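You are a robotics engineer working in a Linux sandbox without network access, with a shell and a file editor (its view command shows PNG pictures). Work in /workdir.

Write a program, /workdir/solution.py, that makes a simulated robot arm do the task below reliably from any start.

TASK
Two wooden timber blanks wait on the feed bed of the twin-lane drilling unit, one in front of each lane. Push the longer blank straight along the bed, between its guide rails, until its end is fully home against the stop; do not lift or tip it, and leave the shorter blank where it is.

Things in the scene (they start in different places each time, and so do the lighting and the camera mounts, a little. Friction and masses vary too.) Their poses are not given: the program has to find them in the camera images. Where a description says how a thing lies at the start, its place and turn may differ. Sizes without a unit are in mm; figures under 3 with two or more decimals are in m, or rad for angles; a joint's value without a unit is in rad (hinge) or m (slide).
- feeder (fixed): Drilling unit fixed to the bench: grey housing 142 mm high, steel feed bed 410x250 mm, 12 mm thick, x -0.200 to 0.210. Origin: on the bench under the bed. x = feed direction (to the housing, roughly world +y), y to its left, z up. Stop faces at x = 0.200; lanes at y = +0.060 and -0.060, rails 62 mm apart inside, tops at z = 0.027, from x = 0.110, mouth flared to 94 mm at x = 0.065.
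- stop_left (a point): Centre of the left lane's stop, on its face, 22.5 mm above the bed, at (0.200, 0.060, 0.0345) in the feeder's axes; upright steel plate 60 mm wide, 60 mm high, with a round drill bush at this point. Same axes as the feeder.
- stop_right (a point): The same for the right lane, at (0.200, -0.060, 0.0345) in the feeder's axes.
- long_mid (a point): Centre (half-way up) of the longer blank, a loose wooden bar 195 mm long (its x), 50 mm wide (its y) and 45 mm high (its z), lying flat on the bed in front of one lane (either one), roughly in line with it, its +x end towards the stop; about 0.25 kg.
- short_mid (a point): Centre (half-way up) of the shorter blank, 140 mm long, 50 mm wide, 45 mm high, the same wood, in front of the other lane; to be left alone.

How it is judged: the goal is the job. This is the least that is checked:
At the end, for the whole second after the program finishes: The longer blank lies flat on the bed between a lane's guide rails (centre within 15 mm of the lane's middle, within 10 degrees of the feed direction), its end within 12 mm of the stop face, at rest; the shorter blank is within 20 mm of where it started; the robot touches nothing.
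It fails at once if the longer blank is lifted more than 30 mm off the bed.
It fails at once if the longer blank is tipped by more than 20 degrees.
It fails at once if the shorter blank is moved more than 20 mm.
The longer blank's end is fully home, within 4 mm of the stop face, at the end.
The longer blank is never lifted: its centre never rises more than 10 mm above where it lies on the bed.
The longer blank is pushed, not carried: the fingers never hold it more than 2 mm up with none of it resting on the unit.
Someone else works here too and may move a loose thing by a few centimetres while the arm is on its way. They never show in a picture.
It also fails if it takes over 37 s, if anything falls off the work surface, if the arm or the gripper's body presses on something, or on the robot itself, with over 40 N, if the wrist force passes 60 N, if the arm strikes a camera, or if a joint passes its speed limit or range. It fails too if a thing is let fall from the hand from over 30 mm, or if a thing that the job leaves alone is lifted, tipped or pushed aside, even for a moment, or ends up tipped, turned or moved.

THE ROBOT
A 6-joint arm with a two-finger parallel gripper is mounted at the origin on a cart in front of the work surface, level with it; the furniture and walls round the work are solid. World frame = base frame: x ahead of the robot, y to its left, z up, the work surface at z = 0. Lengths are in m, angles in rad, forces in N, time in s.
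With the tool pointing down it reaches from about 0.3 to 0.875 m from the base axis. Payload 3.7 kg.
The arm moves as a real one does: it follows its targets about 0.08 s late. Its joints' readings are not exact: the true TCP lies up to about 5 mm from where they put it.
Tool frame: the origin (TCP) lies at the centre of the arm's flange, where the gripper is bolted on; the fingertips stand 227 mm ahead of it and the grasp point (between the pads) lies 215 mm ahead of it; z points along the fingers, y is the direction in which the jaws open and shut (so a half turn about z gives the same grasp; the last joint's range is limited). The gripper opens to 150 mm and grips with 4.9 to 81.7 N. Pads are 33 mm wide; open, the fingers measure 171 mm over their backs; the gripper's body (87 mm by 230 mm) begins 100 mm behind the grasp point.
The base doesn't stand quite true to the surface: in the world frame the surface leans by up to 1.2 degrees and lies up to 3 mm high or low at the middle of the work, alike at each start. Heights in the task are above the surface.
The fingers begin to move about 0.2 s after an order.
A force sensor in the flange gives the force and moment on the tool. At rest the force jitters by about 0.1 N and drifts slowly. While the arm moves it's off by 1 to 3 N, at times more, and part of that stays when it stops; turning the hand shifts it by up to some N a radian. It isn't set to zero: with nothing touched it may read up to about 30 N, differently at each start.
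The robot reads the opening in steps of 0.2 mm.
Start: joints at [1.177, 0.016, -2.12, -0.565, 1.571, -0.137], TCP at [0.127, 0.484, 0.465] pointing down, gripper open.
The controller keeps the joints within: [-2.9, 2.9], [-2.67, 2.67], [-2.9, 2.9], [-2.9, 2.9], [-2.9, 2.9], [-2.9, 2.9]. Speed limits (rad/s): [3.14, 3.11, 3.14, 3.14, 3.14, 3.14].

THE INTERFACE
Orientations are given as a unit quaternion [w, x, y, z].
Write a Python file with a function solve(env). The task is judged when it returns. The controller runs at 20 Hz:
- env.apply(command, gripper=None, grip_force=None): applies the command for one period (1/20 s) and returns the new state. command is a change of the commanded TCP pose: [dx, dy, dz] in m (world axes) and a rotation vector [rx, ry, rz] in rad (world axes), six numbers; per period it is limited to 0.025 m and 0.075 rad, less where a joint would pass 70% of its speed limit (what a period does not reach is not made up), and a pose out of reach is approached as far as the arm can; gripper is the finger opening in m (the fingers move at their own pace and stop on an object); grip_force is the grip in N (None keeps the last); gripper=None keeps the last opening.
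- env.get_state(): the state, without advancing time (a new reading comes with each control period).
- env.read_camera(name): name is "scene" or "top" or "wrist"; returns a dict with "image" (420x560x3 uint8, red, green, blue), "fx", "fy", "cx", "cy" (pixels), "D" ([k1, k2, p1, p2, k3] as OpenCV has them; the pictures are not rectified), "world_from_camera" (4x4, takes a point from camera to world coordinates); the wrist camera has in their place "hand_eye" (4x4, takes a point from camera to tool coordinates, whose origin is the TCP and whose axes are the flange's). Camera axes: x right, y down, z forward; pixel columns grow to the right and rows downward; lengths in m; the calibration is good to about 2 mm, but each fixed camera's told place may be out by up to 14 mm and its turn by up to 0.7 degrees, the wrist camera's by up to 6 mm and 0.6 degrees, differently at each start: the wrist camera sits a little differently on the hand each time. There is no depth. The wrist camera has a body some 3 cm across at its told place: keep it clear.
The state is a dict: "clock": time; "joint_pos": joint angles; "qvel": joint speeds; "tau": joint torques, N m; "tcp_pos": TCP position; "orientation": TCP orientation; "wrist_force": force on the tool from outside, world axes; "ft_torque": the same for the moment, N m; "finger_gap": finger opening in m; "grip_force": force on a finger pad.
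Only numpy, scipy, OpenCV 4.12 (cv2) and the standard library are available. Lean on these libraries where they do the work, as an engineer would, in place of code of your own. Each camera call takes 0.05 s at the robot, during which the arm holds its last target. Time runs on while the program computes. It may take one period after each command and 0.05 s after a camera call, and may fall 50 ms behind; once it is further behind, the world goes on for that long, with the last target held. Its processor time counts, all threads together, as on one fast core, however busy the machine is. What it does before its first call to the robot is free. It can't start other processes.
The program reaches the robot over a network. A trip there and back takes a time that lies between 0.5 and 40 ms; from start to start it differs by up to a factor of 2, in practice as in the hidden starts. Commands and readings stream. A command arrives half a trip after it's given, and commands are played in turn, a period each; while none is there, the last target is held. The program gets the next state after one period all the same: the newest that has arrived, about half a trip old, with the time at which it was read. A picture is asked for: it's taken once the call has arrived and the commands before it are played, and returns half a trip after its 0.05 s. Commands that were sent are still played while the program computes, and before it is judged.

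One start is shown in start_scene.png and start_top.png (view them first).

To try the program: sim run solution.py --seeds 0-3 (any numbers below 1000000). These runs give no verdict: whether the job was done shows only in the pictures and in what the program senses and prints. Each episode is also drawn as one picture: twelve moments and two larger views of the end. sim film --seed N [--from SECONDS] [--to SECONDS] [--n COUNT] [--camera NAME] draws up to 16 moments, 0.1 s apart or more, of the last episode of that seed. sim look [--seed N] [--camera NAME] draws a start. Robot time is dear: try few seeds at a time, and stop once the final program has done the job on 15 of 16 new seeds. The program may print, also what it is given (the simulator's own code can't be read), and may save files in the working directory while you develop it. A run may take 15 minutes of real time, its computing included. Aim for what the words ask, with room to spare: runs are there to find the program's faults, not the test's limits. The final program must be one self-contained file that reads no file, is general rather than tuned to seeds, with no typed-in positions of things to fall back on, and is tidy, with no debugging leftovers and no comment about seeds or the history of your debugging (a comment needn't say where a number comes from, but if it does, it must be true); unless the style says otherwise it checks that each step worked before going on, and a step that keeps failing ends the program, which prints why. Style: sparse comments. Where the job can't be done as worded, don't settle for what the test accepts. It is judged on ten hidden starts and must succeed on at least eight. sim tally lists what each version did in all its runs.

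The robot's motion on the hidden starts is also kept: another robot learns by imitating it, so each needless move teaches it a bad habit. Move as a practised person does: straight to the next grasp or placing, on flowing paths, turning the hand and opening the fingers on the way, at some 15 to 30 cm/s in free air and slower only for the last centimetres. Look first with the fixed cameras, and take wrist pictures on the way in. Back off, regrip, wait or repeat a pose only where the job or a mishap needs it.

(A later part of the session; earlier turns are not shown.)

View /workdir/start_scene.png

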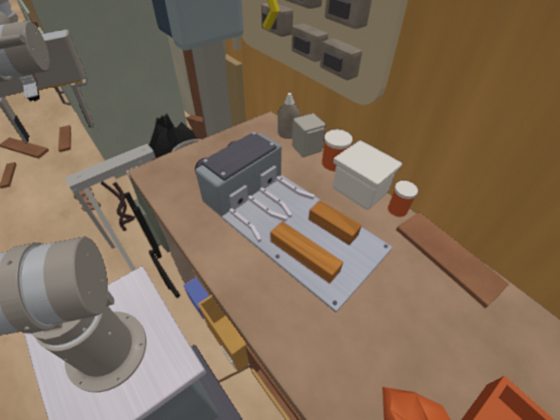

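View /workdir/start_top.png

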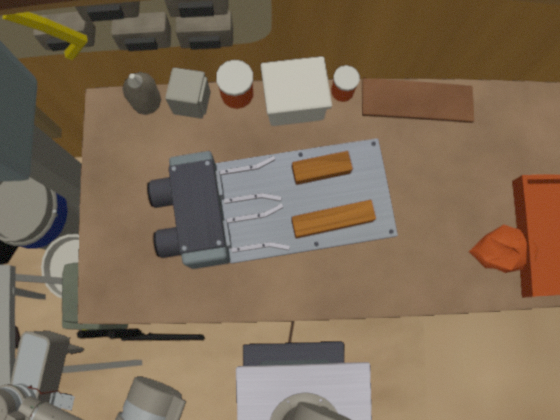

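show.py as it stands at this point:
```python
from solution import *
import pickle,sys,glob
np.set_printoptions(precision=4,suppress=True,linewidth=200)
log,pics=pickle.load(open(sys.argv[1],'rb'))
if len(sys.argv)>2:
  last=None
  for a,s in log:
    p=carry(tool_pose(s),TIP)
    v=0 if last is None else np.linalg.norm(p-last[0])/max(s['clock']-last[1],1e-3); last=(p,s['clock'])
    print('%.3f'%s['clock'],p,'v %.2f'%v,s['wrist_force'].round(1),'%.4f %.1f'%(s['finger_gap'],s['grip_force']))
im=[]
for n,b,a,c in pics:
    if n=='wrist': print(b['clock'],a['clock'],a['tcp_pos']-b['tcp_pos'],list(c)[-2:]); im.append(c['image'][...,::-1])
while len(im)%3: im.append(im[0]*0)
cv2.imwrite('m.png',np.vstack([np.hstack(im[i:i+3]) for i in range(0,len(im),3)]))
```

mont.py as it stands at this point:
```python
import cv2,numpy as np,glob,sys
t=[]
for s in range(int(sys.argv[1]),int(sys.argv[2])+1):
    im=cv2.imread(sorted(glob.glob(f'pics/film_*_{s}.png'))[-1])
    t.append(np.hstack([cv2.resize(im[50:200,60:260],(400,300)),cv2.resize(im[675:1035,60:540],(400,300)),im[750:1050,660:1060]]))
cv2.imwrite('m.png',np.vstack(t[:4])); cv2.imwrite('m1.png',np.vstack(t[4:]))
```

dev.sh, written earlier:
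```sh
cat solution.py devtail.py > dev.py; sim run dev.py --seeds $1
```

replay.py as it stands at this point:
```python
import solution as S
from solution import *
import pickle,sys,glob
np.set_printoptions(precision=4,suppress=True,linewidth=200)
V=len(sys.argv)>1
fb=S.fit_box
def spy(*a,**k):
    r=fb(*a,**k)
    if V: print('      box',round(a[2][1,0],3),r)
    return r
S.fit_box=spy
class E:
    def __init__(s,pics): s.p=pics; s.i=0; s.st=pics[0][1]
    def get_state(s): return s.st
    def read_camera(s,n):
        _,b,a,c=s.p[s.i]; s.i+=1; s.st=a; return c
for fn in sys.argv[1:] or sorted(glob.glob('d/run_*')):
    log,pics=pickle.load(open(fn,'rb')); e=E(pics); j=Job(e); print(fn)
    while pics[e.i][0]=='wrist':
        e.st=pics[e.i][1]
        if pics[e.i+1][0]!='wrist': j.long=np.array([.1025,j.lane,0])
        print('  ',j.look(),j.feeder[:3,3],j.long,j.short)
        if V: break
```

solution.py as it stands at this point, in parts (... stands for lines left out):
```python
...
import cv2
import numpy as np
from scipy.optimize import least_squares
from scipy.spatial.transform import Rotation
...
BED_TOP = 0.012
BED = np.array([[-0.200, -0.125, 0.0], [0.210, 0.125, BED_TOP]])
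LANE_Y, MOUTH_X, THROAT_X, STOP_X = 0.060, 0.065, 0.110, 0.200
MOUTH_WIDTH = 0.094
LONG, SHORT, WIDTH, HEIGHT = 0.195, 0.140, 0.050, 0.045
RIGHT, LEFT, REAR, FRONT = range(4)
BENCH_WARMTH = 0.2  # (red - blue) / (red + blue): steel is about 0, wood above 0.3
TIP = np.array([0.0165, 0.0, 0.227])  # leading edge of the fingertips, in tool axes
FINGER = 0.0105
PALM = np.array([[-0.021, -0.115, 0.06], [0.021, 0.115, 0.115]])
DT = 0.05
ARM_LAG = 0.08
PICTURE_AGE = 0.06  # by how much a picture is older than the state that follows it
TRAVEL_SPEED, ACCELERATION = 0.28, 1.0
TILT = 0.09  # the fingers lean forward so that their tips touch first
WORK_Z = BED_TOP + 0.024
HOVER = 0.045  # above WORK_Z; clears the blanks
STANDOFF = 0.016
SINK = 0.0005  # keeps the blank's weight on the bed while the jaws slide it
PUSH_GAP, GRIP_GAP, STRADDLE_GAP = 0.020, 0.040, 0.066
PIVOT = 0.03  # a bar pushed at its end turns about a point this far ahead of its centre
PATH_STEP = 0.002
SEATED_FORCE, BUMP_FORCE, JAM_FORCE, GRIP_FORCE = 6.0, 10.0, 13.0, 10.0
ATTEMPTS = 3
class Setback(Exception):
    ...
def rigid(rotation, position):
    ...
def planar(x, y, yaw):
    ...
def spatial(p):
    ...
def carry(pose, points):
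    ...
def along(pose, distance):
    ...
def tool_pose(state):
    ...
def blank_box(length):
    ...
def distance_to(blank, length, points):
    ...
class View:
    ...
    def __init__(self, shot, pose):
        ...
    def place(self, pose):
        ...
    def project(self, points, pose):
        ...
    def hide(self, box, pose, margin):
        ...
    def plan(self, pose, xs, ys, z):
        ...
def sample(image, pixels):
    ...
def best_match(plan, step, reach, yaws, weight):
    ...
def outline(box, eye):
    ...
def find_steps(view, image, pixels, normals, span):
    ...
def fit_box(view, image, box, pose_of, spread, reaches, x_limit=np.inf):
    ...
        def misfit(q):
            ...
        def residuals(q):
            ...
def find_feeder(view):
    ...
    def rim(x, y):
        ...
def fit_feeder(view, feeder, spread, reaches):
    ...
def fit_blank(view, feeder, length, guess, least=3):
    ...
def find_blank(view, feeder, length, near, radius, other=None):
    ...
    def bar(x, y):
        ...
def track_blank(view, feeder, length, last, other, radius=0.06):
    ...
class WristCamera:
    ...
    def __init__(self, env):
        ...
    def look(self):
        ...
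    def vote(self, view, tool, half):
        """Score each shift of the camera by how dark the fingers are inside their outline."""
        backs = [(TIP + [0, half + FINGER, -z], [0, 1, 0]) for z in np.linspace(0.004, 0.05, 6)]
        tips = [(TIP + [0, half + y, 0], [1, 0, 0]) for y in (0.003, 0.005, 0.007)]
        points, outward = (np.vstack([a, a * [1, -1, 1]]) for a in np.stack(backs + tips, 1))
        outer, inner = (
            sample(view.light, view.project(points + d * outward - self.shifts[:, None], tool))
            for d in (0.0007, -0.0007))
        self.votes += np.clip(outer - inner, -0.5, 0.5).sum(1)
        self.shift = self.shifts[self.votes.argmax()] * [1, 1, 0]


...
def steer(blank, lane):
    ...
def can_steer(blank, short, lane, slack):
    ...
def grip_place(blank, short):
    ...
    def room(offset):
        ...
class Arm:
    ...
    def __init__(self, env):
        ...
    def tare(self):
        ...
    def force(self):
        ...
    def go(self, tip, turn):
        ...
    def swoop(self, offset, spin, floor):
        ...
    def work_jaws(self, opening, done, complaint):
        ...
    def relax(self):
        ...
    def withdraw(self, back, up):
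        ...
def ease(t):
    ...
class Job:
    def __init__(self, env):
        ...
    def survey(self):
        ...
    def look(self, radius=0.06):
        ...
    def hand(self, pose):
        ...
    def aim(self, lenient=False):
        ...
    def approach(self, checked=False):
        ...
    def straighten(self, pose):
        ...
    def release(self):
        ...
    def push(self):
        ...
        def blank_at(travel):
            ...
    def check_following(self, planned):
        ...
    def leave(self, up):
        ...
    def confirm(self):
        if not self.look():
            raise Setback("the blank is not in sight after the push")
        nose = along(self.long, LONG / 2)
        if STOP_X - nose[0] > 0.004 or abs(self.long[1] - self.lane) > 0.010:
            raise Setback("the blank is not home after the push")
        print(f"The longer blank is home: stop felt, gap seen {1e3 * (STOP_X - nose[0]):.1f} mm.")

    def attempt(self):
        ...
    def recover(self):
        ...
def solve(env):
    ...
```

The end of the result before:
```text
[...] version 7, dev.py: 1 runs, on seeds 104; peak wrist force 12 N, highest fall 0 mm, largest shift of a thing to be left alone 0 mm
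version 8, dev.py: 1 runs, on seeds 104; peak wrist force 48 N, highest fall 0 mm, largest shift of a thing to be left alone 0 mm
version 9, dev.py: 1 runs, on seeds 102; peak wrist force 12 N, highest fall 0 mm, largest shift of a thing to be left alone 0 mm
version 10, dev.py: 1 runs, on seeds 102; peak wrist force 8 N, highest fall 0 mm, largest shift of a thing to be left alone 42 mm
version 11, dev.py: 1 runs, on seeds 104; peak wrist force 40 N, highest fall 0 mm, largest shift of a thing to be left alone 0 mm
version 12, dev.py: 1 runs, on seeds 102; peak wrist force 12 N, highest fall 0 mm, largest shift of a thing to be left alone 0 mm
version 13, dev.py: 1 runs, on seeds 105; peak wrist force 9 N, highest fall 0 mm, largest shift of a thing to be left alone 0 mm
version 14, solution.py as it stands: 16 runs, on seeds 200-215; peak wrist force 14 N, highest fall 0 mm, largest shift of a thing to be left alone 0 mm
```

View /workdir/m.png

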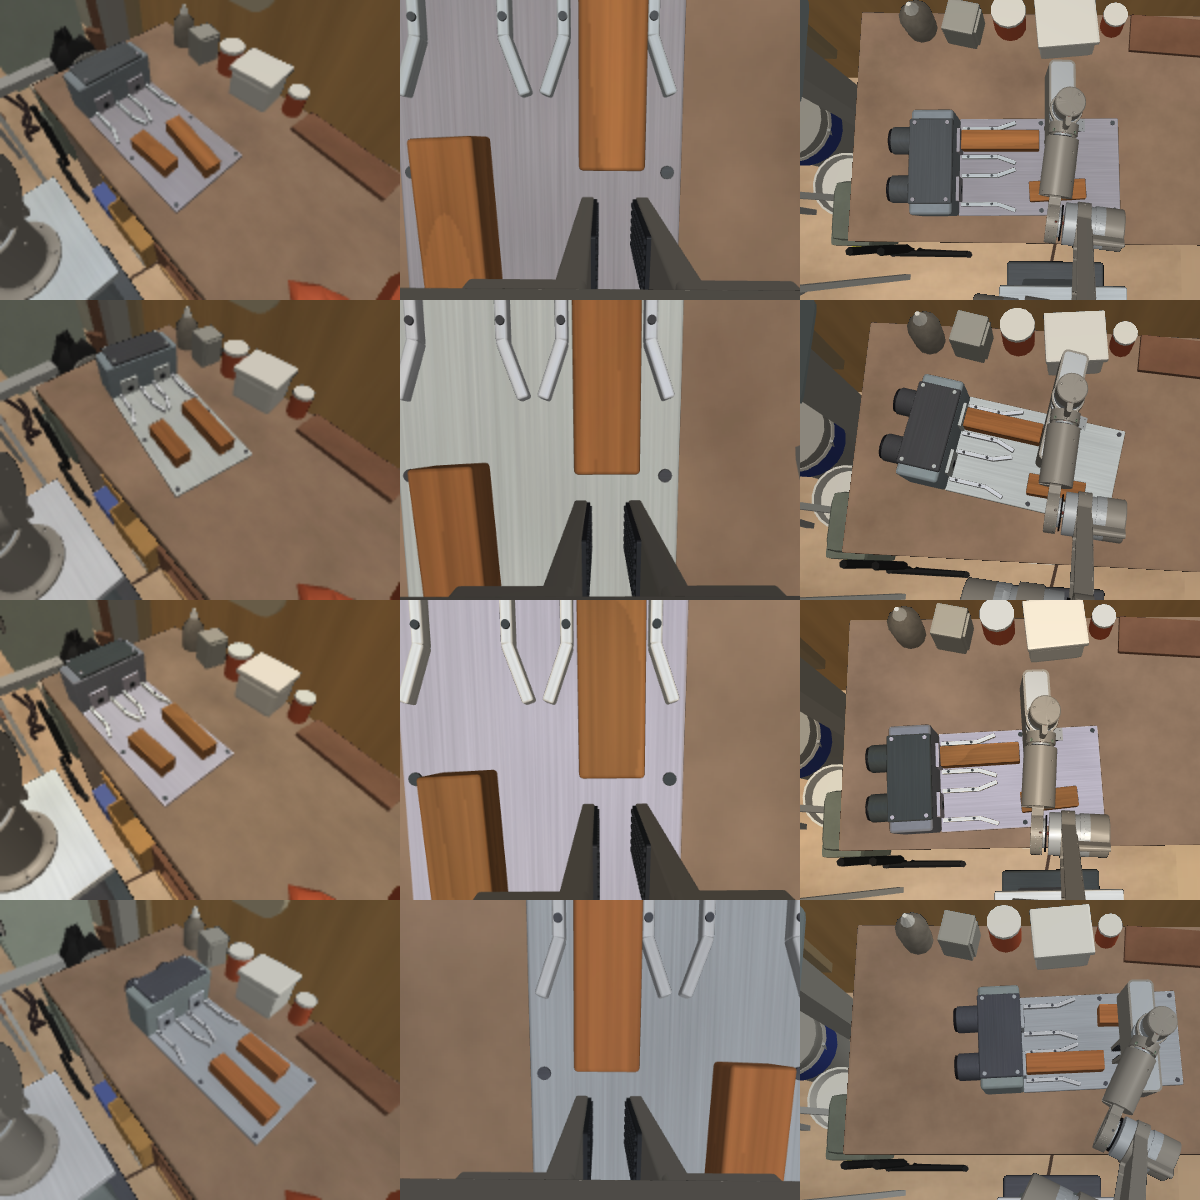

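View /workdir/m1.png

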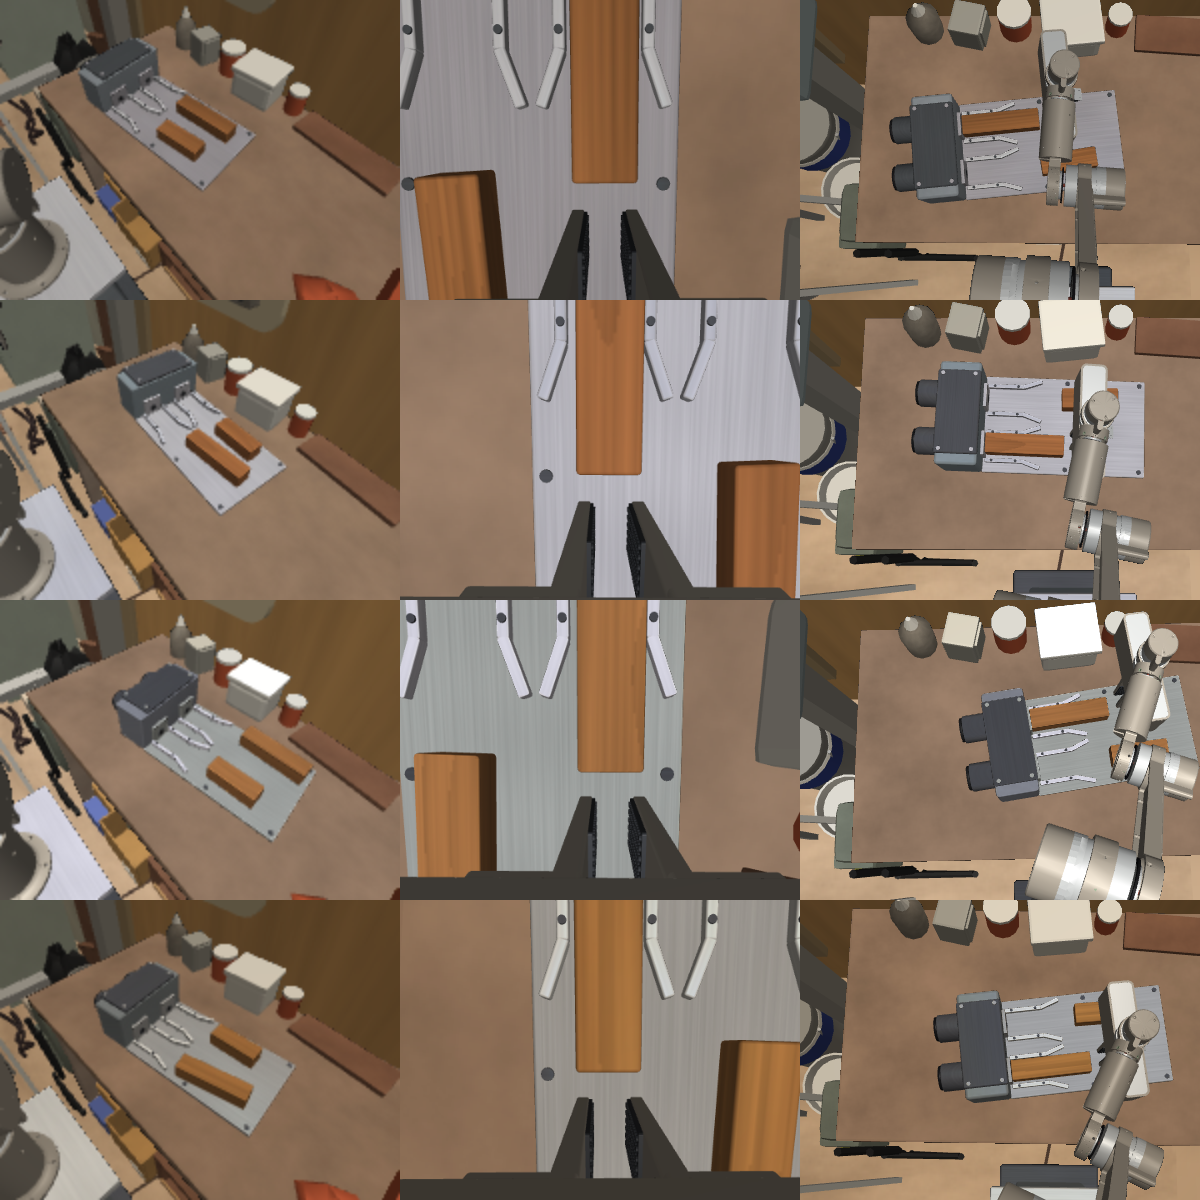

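```bash
cd /workdir; sh dev.sh 211 | tee o.txt | cut -c1-190; f=$(grep -o 'd/run_.*pkl' o.txt); python3 show.py $f; sed -i 's/        if V: break//' replay.py; python3 replay.py $f
```

View /workdir/m.png

```text
seed 211: ran (9.86 s, 0.05 s of it while the program computed)
  peaks (forces smoothed over 0.04 s; joint_speed as a share of its limit): {'wrist_N': 11.21, 'joint_speed': 0.32}
  printed:
    survey [ 0.5361 -0.1145  0.    ] [-0.0857  0.0533 -0.0466] [-0.0607 -0.0577 -0.0416]
     2.87 look True tip [-0.0465  0.129   0.1904] L [-0.0857  0.054  -0.0549] S [-0.0582 -0.0585 -0.0639] F [ 0.5441 -0.1055 -0.004 ] [-0.0037  0.0008] cpu 0.030
     3.73 look True tip [-0.2029  0.062   0.1014] L [-0.0865  0.054  -0.0465] S [-0.0595 -0.0591 -0.0604] F [ 0.5461 -0.1043 -0.0063] [-0.0037  0.0008] cpu 0.041
     4.40 look True tip [-0.1991  0.0594  0.0425] L [-0.0865  0.0541 -0.047 ] S [-0.0595 -0.0591 -0.0604] F [ 0.5462 -0.1047 -0.0063] [-0.0037  0.0008] cpu 0.057
     4.45 approach  tip [-0.1988  0.0597  0.0409] L [-0.0865  0.0541 -0.047 ]
       follow [0.1, -1.1]
       follow [-3.1, -4.3]
     7.62 push  tip [0.0049 0.0598 0.037 ] L [ 0.1055  0.06   -0.0001]
     8.43 look True tip [-0.0059  0.0609  0.1061] L [ 0.1133  0.0577 -0.0066] S [-0.0496 -0.0586 -0.0352] F [ 0.5485 -0.1046 -0.0046] [0.0075 0.0045] cpu 0.031
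    The longer blank is home: stop felt, gap seen -10.8 mm.
    /workdir/d/run_9214070656.pkl
seed 211 drawn, picture: /workdir/pics/film_40_211.png
1 run
2.8083 2.8667 [ 0.0063 -0.0144 -0.0023] ['D', 'hand_eye']
3.6667 3.7333 [ 0.0004 -0.001  -0.0146] ['D', 'hand_eye']
4.3333 4.4 [ 0.0001  0.0001 -0.0035] ['D', 'hand_eye']
4.95 5.0167 [0.0031 0.0039 0.0003] ['D', 'hand_eye']
5.5167 5.575 [-0.0009  0.0033 -0.    ] ['D', 'hand_eye']
8.375 8.4333 [ 0.0001 -0.      0.0035] ['D', 'hand_eye']
      box 0.21 (array([ 0.0014, -0.0022, -0.0055,  0.0016, -0.0008, -0.0044]), {0, 1, 2}, {0, 1, 2})
      box 0.098 (array([-0.0012, -0.0007,  0.0407]), {0, 1, 2, 3}, {0, 1, 2, 3})
      box 0.07 (array([ 0.0003, -0.0037, -0.0416]), {0, 1, 2, 3}, {0, 1, 2, 3})
d/run_9214070656.pkl
      box 0.21 (array([ 0.0001, -0.0084, -0.004 ,  0.0007, -0.0036, -0.0024]), {0, 1}, {0, 1})
      box 0.098 (array([ 0.0085,  0.0007, -0.0083]), {0, 1, 3}, {0, 1, 3})
      box 0.07 (array([ 0.011 , -0.0008, -0.0223]), {0, 1, 2, 3}, {0, 1, 2, 3})
   True [ 0.5441 -0.1055 -0.004 ] [-0.0857  0.054  -0.0549] [-0.0582 -0.0585 -0.0639]
      box 0.21 (array([ 0.0011, -0.002 , -0.0023,  0.0003, -0.0017,  0.0051]), {0, 1, 2}, {0, 1, 2})
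      box 0.098 (array([-0.0008, -0.    ,  0.0085]), {0, 1, 2}, {0, 1, 2})
      box 0.07 (array([-0.0013, -0.0006,  0.0035]), {0, 1, 2}, {0, 1, 2})
   True [ 0.5461 -0.1043 -0.0063] [-0.0865  0.054  -0.0465] [-0.0595 -0.0591 -0.0604]
      box 0.21 (array([-0.0004, -0.0001,  0.    , -0.0001, -0.0002,  0.0001]), {1, 2}, {1, 2})
      box 0.098 (array([ 0.    ,  0.0001, -0.0005]), {0, 1, 2}, {0, 1, 2})
      box 0.07 (array([ 0.0001, -0.0008,  0.0205]), {1, 2}, {1, 2})
      box 0.07 (array([ 0.0109, -0.0099,  0.0375]), {1, 2}, set())
   True [ 0.5462 -0.1047 -0.0063] [-0.0865  0.0541 -0.047 ] [-0.0595 -0.0591 -0.0604]
      box 0.21 (array([ 0.0003,  0.0001, -0.    , -0.0004, -0.0005,  0.0002]), {1, 2}, {1, 2})
      box 0.098 (array([ 0.0086, -0.0016,  0.042 ]), {0, 1}, {0, 1})
      box 0.098 (array([ 0.0031,  0.0004, -0.0046]), {0, 1}, {0, 1})
   False [ 0.5462 -0.1047 -0.0063] [-0.0865  0.0541 -0.047 ] [-0.0595 -0.0591 -0.0604]
      box 0.21 (array([ 0.0109, -0.0024, -0.0007, -0.0011, -0.0011, -0.0006]), {1, 2}, {1, 2})
      box 0.098 (array([ 0.0001, -0.0024,  0.0966]), {0, 1}, {0, 1})
      box 0.098 (array([0.0047, 0.0015, 0.0495]), {0, 1, 2}, {0, 1, 2})
      box 0.07 (array([-0.0011, -0.002 ,  0.0173]), {1, 2}, {1, 2})
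      box 0.07 (array([ 0.0019, -0.012 , -0.0422]), {1, 2}, {1, 2})
   True [ 0.5481 -0.0937 -0.007 ] [-0.0483  0.0535  0.0495] [-0.0595 -0.0591 -0.0604]
      box 0.21 (array([-0.    ,  0.0001,  0.0023, -0.0002, -0.0027,  0.0002]), {0, 1}, {0, 1})
      box 0.098 (array([ 0.    , -0.0024, -0.0068]), {0, 1, 2}, {0, 1, 2})
      box 0.07 (array([-0.001 ,  0.0004,  0.0242]), {0, 1, 3}, {0, 1, 3})
   True [ 0.5479 -0.0938 -0.0046] [ 0.1025  0.0576 -0.0068] [-0.0604 -0.0587 -0.0362]
```

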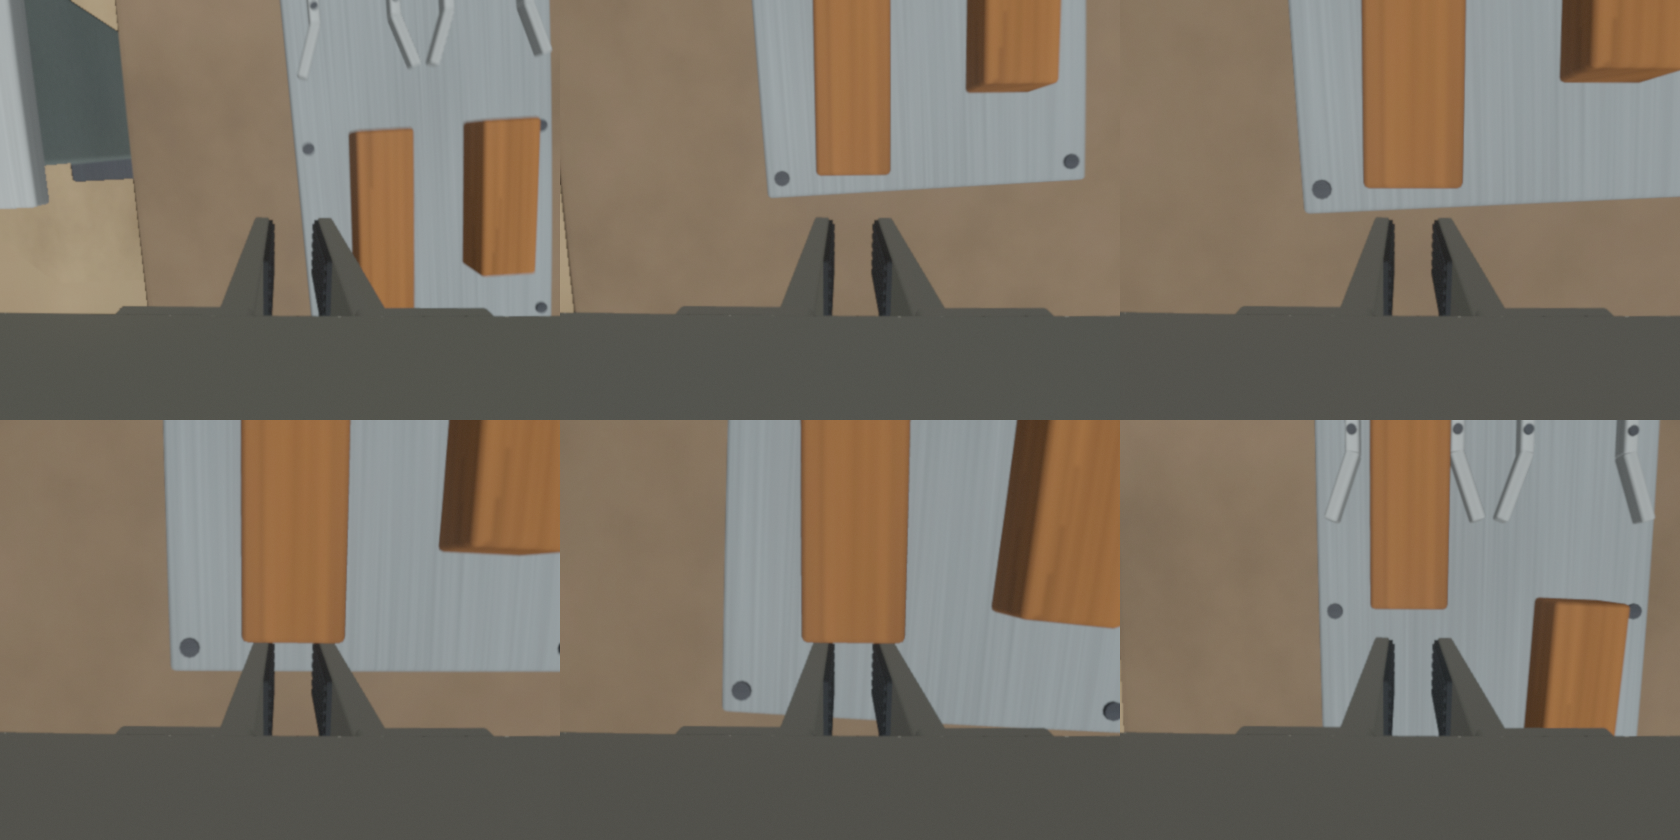

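```bash
cd /workdir; cat > t10.py <<'E'
from solution import *
import pickle,glob,time,sys
np.set_printoptions(precision=1,suppress=True,linewidth=250)
seen=set()
for fn in sorted(glob.glob('d/run_*')):
    log,pics=pickle.load(open(fn,'rb')); key=pics[0][3]['fx']; row=[]
    if key in seen: continue
    seen.add(key)
    for n,b,a,c in pics:
        if n!='wrist' or abs(a['finger_gap']-b['finger_gap'])>.0006: continue
        w=WristCamera(None); w.vote(View(c,c['hand_eye']),np.eye(4),a['finger_gap']/2)
        s=w.shifts[w.votes.argmax()]; far=np.linalg.norm((w.shifts-s)[:,:2],axis=1)>.004
        row.append('(%4.1f %4.1f %2.0f| %.1f/%.1f)'%(*(s*1e3),w.votes.max(),w.votes[far].max()))
    print(fn[-10:-4],*row)
c=pics[2][3]; v=View(c,c['hand_eye']); im=cv2.resize(c['image'][190:330,210:380,::-1],None,fx=6,fy=6,interpolation=cv2.INTER_CUBIC)
for sh,col in (((-.0037,.0008,.004),(0,255,0)),((.0075,.0045,.004),(0,0,255))):
    P=np.array([TIP+[0,s*(.01+FINGER),-z] for s in (1,-1) for z in np.linspace(0,.05,7)])-sh
    for u in v.project(P,np.eye(4)): cv2.circle(im,tuple(((u-[210,190]+.5)*6).astype(int)),3,col,-1)
cv2.imwrite('m.png',im)
E
python3 t10.py
```

View /workdir/m.png

```text
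455400 (-1.5  0.0  8| 7.6/4.7) (-0.7 -0.7  4| 8.4/5.0) (-0.7 -0.7  4| 8.2/5.1) (-0.7 -0.7  4| 8.3/5.1) (-0.7 -0.7  4| 8.5/5.3)
```

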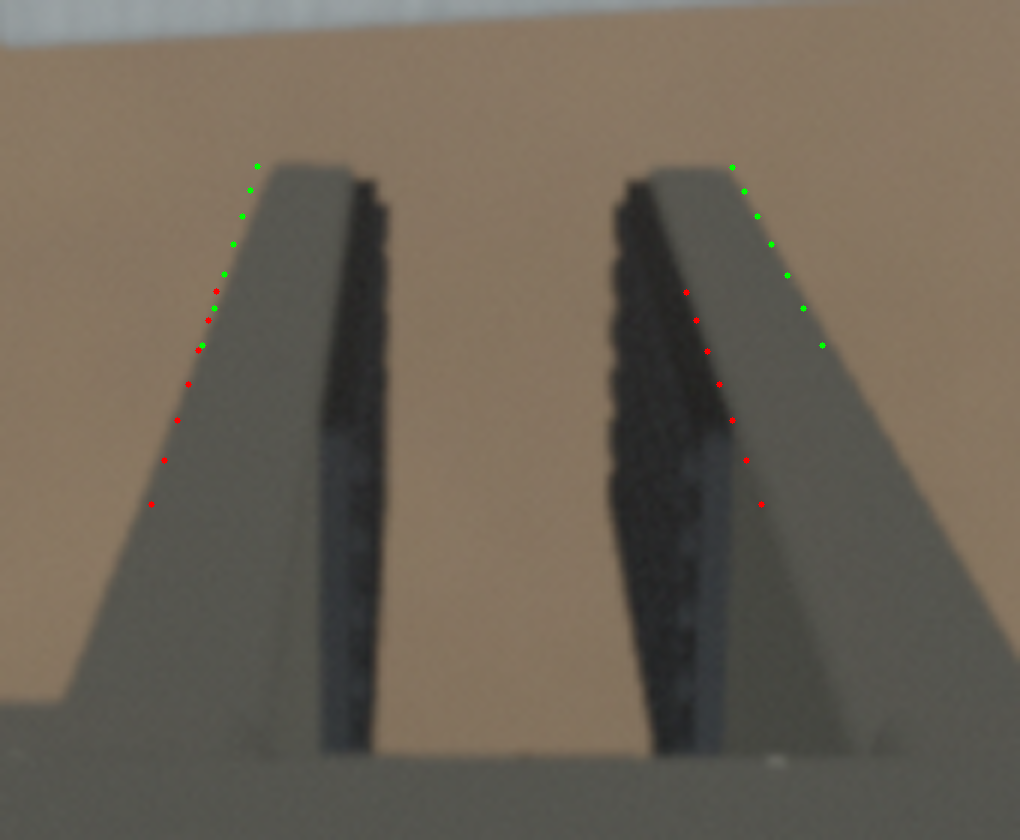

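```bash
cd /workdir; cp solution.py v14.py; python3 - <<'E'
s=open('solution.py').read()
def rep(a,b):
    global s
    assert s.count(a)==1,a
    s=s.replace(a,b)
rep('''        backs = [(TIP + [0, half + FINGER, -z], [0, 1, 0]) for z in np.linspace(0.004, 0.05, 6)]
''','''        taper = np.linspace([0, FINGER - 0.001, -0.004], [0, FINGER + 0.0005, -0.05], 6)
        backs = [(TIP + [0, half, 0] + p, [0, 1, 0]) for p in taper]
''')
rep('''        self.votes += np.clip(outer - inner, -0.5, 0.5).sum(1)
''','''        contrast = np.clip(outer - inner, -0.5, 0.5).reshape(len(self.shifts), 2, -1)
        # Both backs and the tips must agree: a dark pad's edge can pass for one back.
        parts = np.c_[contrast[..., :len(backs)].mean(2), contrast[..., len(backs):].mean((1, 2))]
        self.votes += parts.min(1) + 0.5 * parts.mean(1)
''')
rep("if STOP_X - nose[0] > 0.004 or","if abs(STOP_X - nose[0]) > 0.004 or")
open('solution.py','w').write(s)
E
sed -i "s/key=pics\[0\]\[3\]\['fx'\]/key=pics[0][3]['world_from_camera'][0,3]/; s/%.1f\/%.1f/%.2f\/%.2f/" t10.py; python3 t10.py; awk 'length>100' solution.py
```

```text
455400 (-1.5  0.0  8| 0.52/0.17) (-1.5 -0.7  8| 0.73/0.17) (-1.5 -0.7  8| 0.73/0.17) (-1.5 -0.7  8| 0.74/0.17) (-1.5 -0.7  8| 0.74/0.17)
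556055 ( 9.0 -4.5 -4| 0.24/0.14) ( 3.8  0.8  4| 0.67/0.26) ( 3.8  0.8  4| 0.67/0.25) ( 3.0  0.8  8| 0.73/0.16) ( 3.0  0.8  8| 0.74/0.16)
564703 ( 3.0 -1.5  8| 0.55/0.27) ( 2.3 -1.5  8| 0.51/0.28) ( 2.3 -1.5  8| 0.75/0.16) ( 2.3 -1.5  8| 0.75/0.17)
571567 ( 0.8  3.8  4| 0.61/0.14) ( 0.0  3.8  8| 0.51/0.13) ( 1.5  3.8  4| 0.68/0.11) ( 0.8  3.8  4| 0.64/0.13)
644069 ( 3.0 -1.5  4| 0.47/0.10) ( 2.3 -1.5  4| 0.42/0.11) ( 3.0 -1.5  4| 0.51/0.11) ( 3.0 -1.5  4| 0.54/0.10)
652719 (-1.5  0.0  8| 0.66/0.19) (-1.5  0.0  8| 0.72/0.18) (-1.5  0.8  8| 0.74/0.19) (-1.5  0.8  8| 0.74/0.17) (-1.5  0.8  8| 0.74/0.18)
659872 (-1.5 -0.7  8| 0.62/0.15) (-1.5 -0.7  8| 0.64/0.16) (-1.5 -0.7  8| 0.64/0.16) (-1.5 -0.7  8| 0.73/0.16)
661760 (-3.0 -0.7  4| 0.64/0.27) (-3.0 -0.7  4| 0.53/0.27) (-3.7 -0.7  8| 0.74/0.18) (-3.7 -0.7  8| 0.74/0.17) (-3.7 -0.7  8| 0.74/0.18) (-3.7 -0.7  8| 0.75/0.18)
800981 ( 0.8 -0.7  8| 0.75/0.17) ( 0.8 -0.7  8| 0.75/0.17) ( 0.8 -0.7  8| 0.75/0.17) ( 0.8 -0.7  8| 0.75/0.17)
801081 ( 0.8 -3.0  4| 0.55/0.10) ( 0.8 -3.0  4| 0.60/0.11) ( 0.8 -3.0  4| 0.60/0.10) ( 0.8 -3.0  4| 0.60/0.11)
801935 ( 2.3  0.0  4| 0.57/0.09) ( 2.3  0.0  4| 0.61/0.10) ( 2.3  0.0  4| 0.62/0.10) ( 2.3  0.0  4| 0.61/0.10)
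802100 (-3.7  0.0  0| 0.46/0.22) (-3.7  0.0 -4| 0.36/0.19) (-3.7  0.0 -4| 0.50/0.20) (-3.7  0.0  0| 0.54/0.18)
806752 ( 1.5  0.8  4| 0.54/0.09) ( 1.5  0.8  4| 0.61/0.11) ( 1.5  0.8  4| 0.59/0.10) ( 1.5  0.8  4| 0.58/0.11)
807920 (-2.2 -5.2  4| 0.73/0.14) (-3.0 -5.2  8| 0.65/0.19) (-3.0 -5.2  8| 0.65/0.18) (-3.0 -5.2  8| 0.63/0.17) (-2.2 -5.2  4| 0.68/0.20)
070656 (-3.7  0.8  4| 0.46/0.17) (-3.7  0.8  4| 0.44/0.17) (-3.7  0.8  4| 0.43/0.16) (-3.0  0.8  8| 0.29/0.16) (-3.0  0.8  8| 0.28/0.18) (-3.7  0.8  4| 0.51/0.17)
```

```bash
cd /workdir; python3 - <<'E'
s=open('solution.py').read()
a='''        self.votes += parts.min(1) + 0.5 * parts.mean(1)
        self.shift = self.shifts[self.votes.argmax()] * [1, 1, 0]
'''
assert a in s
s=s.replace(a,'''        scores = parts.min(1) + 0.5 * parts.mean(1)
        if scores.max() > 0.3:
            self.votes += scores
            self.shift = self.shifts[self.votes.argmax()] * [1, 1, 0]
''')
open('solution.py','w').write(s)
E
sim run solution.py --seeds 211 | grep -v drawn; sim run solution.py --seeds 300-307 | grep -v -e drawn -e printed; python3 mont.py 300 307
```

View /workdir/m.png

View /workdir/m1.png

```text
seed 211: ran (9.68 s)
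  peaks (forces smoothed over 0.04 s; joint_speed as a share of its limit): {'wrist_N': 11.21, 'joint_speed': 0.32}
  printed:
    The longer blank is home: stop felt, gap seen 0.4 mm.
1 run
seed 300: ran (8.63 s)
  peaks (forces smoothed over 0.04 s; joint_speed as a share of its limit): {'wrist_N': 8.82, 'joint_speed': 0.27}
    The longer blank is home: stop felt, gap seen 0.9 mm.
seed 301: ran (9.04 s)
  peaks (forces smoothed over 0.04 s; joint_speed as a share of its limit): {'wrist_N': 9.17, 'joint_speed': 0.29}
    The longer blank is home: stop felt, gap seen 1.3 mm.
seed 302: ran (8.62 s)
  peaks (forces smoothed over 0.04 s; joint_speed as a share of its limit): {'wrist_N': 8.92, 'joint_speed': 0.32}
    The longer blank is home: stop felt, gap seen 1.6 mm.
seed 303: ran (9.55 s)
  peaks (forces smoothed over 0.04 s; joint_speed as a share of its limit): {'wrist_N': 10.89, 'joint_speed': 0.24}
    The longer blank is home: stop felt, gap seen 0.5 mm.
seed 304: ran (8.45 s)
  peaks (forces smoothed over 0.04 s; joint_speed as a share of its limit): {'wrist_N': 8.58, 'joint_speed': 0.32}
    The longer blank is home: stop felt, gap seen 1.7 mm.
seed 305: ran (9.33 s)
  peaks (forces smoothed over 0.04 s; joint_speed as a share of its limit): {'wrist_N': 9.16, 'joint_speed': 0.3}
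    The longer blank is home: stop felt, gap seen 1.0 mm.
seed 306: ran (9.09 s)
  peaks (forces smoothed over 0.04 s; joint_speed as a share of its limit): {'wrist_N': 9.75, 'joint_speed': 0.29}
    The longer blank is home: stop felt, gap seen 0.5 mm.
seed 307: ran (8.97 s)
  peaks (forces smoothed over 0.04 s; joint_speed as a share of its limit): {'wrist_N': 10.81, 'joint_speed': 0.28}
    The longer blank is home: stop felt, gap seen 0.7 mm.
8 run
```

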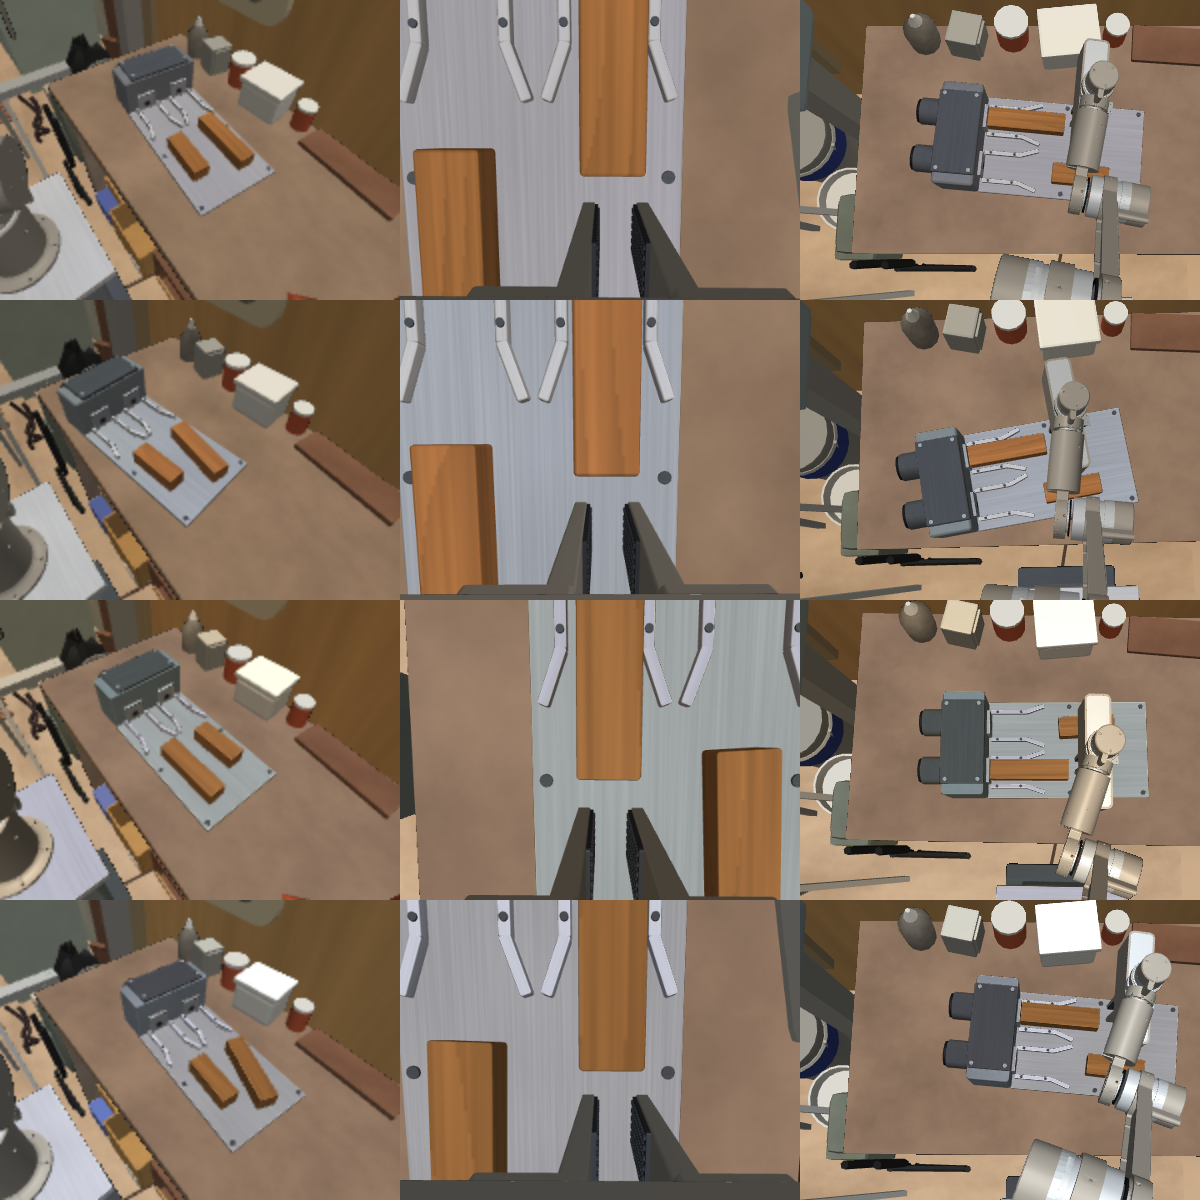

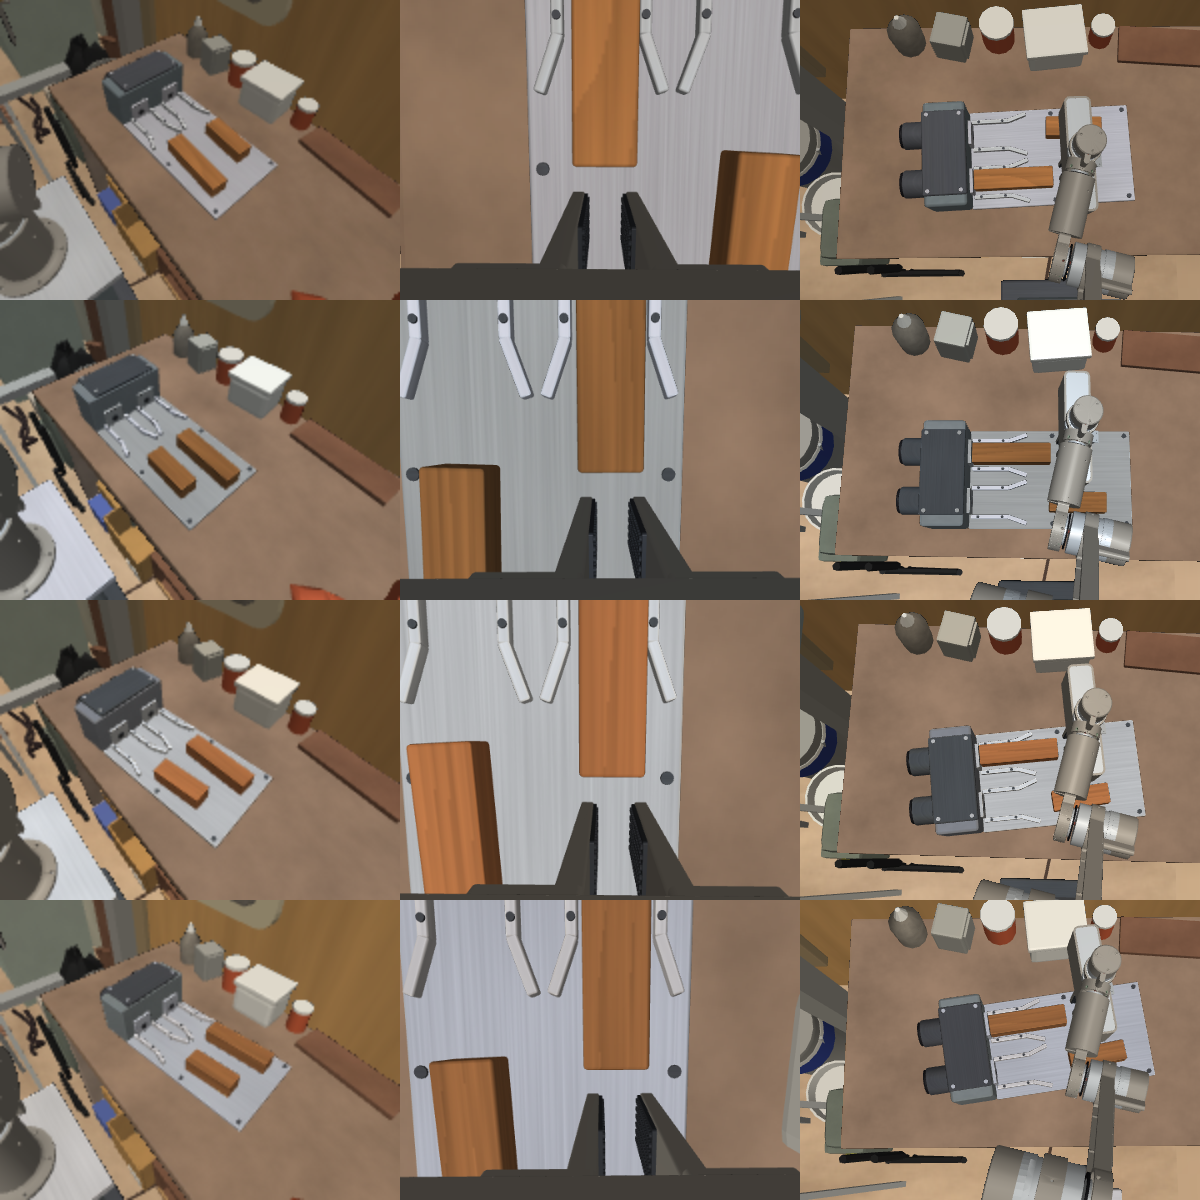

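```bash
cd /workdir; sim run solution.py --seeds 308-315 | grep -v -e drawn -e printed; python3 mont.py 308 315; sim tally | tail -2
```

View /workdir/m.png

View /workdir/m1.png

```text
seed 308: ran (9.05 s)
  peaks (forces smoothed over 0.04 s; joint_speed as a share of its limit): {'wrist_N': 11.49, 'joint_speed': 0.35}
    The longer blank is home: stop felt, gap seen 0.7 mm.
seed 309: ran (8.87 s)
  peaks (forces smoothed over 0.04 s; joint_speed as a share of its limit): {'wrist_N': 11.03, 'joint_speed': 0.31}
    The longer blank is home: stop felt, gap seen 1.0 mm.
seed 310: ran (9.29 s)
  peaks (forces smoothed over 0.04 s; joint_speed as a share of its limit): {'wrist_N': 10.06, 'joint_speed': 0.32}
    The longer blank is home: stop felt, gap seen 0.1 mm.
seed 311: ran (8.98 s)
  peaks (forces smoothed over 0.04 s; joint_speed as a share of its limit): {'wrist_N': 7.57, 'joint_speed': 0.31}
    The longer blank is home: stop felt, gap seen 0.4 mm.
seed 312: ran (11.33 s)
  peaks (forces smoothed over 0.04 s; joint_speed as a share of its limit): {'wrist_N': 8.94, 'joint_speed': 0.29}
    The longer blank is home: stop felt, gap seen 1.0 mm.
seed 313: ran (8.94 s)
  peaks (forces smoothed over 0.04 s; joint_speed as a share of its limit): {'wrist_N': 12.95, 'joint_speed': 0.26}
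    The longer blank is home: stop felt, gap seen 0.8 mm.
seed 314: ran (8.59 s)
  peaks (forces smoothed over 0.04 s; joint_speed as a share of its limit): {'wrist_N': 9.19, 'joint_speed': 0.3}
    The longer blank is home: stop felt, gap seen 0.5 mm.
seed 315: ran (7.77 s)
  peaks (forces smoothed over 0.04 s; joint_speed as a share of its limit): {'wrist_N': 9.81, 'joint_speed': 0.32}
    The longer blank is home: stop felt, gap seen 1.2 mm.
8 run
version 15, dev.py: 1 runs, on seeds 211; peak wrist force 11 N, highest fall 0 mm, largest shift of a thing to be left alone 0 mm
version 16, solution.py as it stands: 17 runs, on seeds 211,300-315; peak wrist force 13 N, highest fall 0 mm, largest shift of a thing to be left alone 0 mm
```

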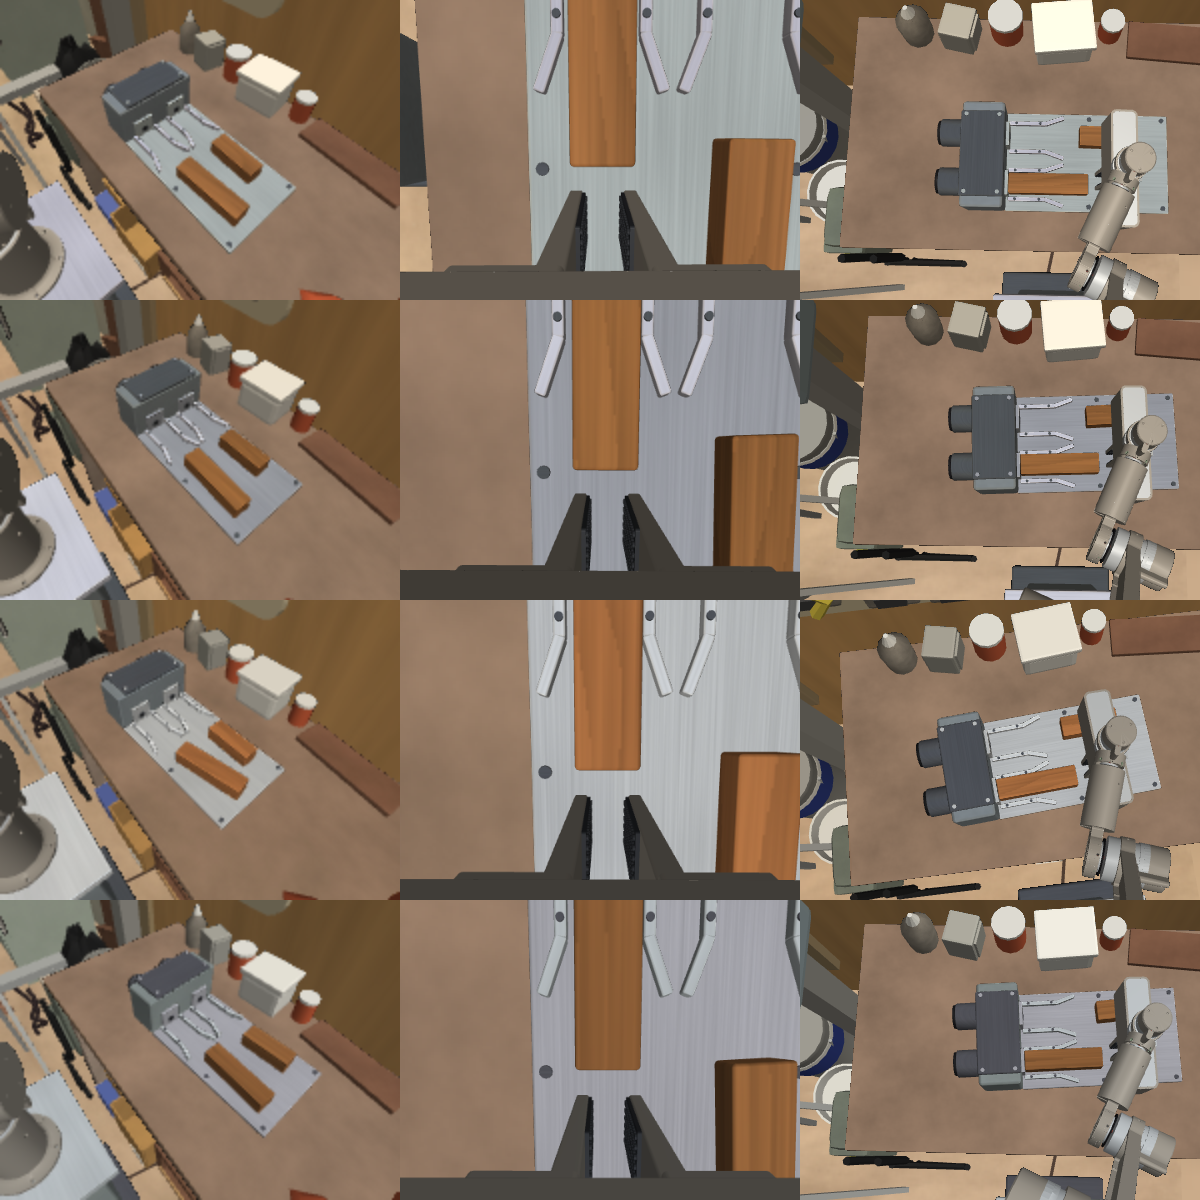

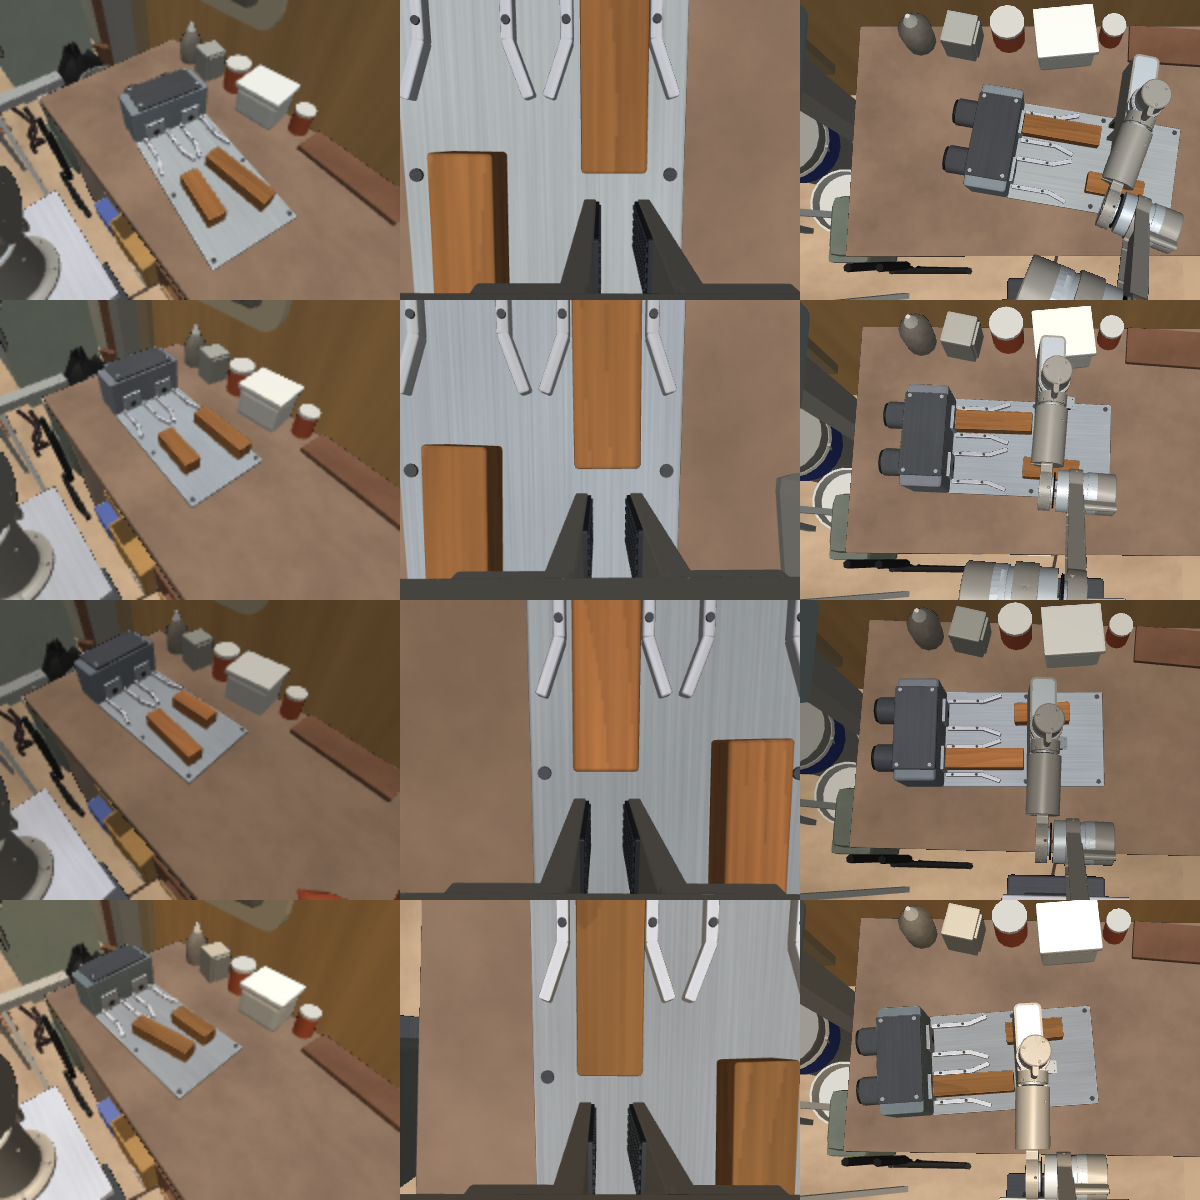

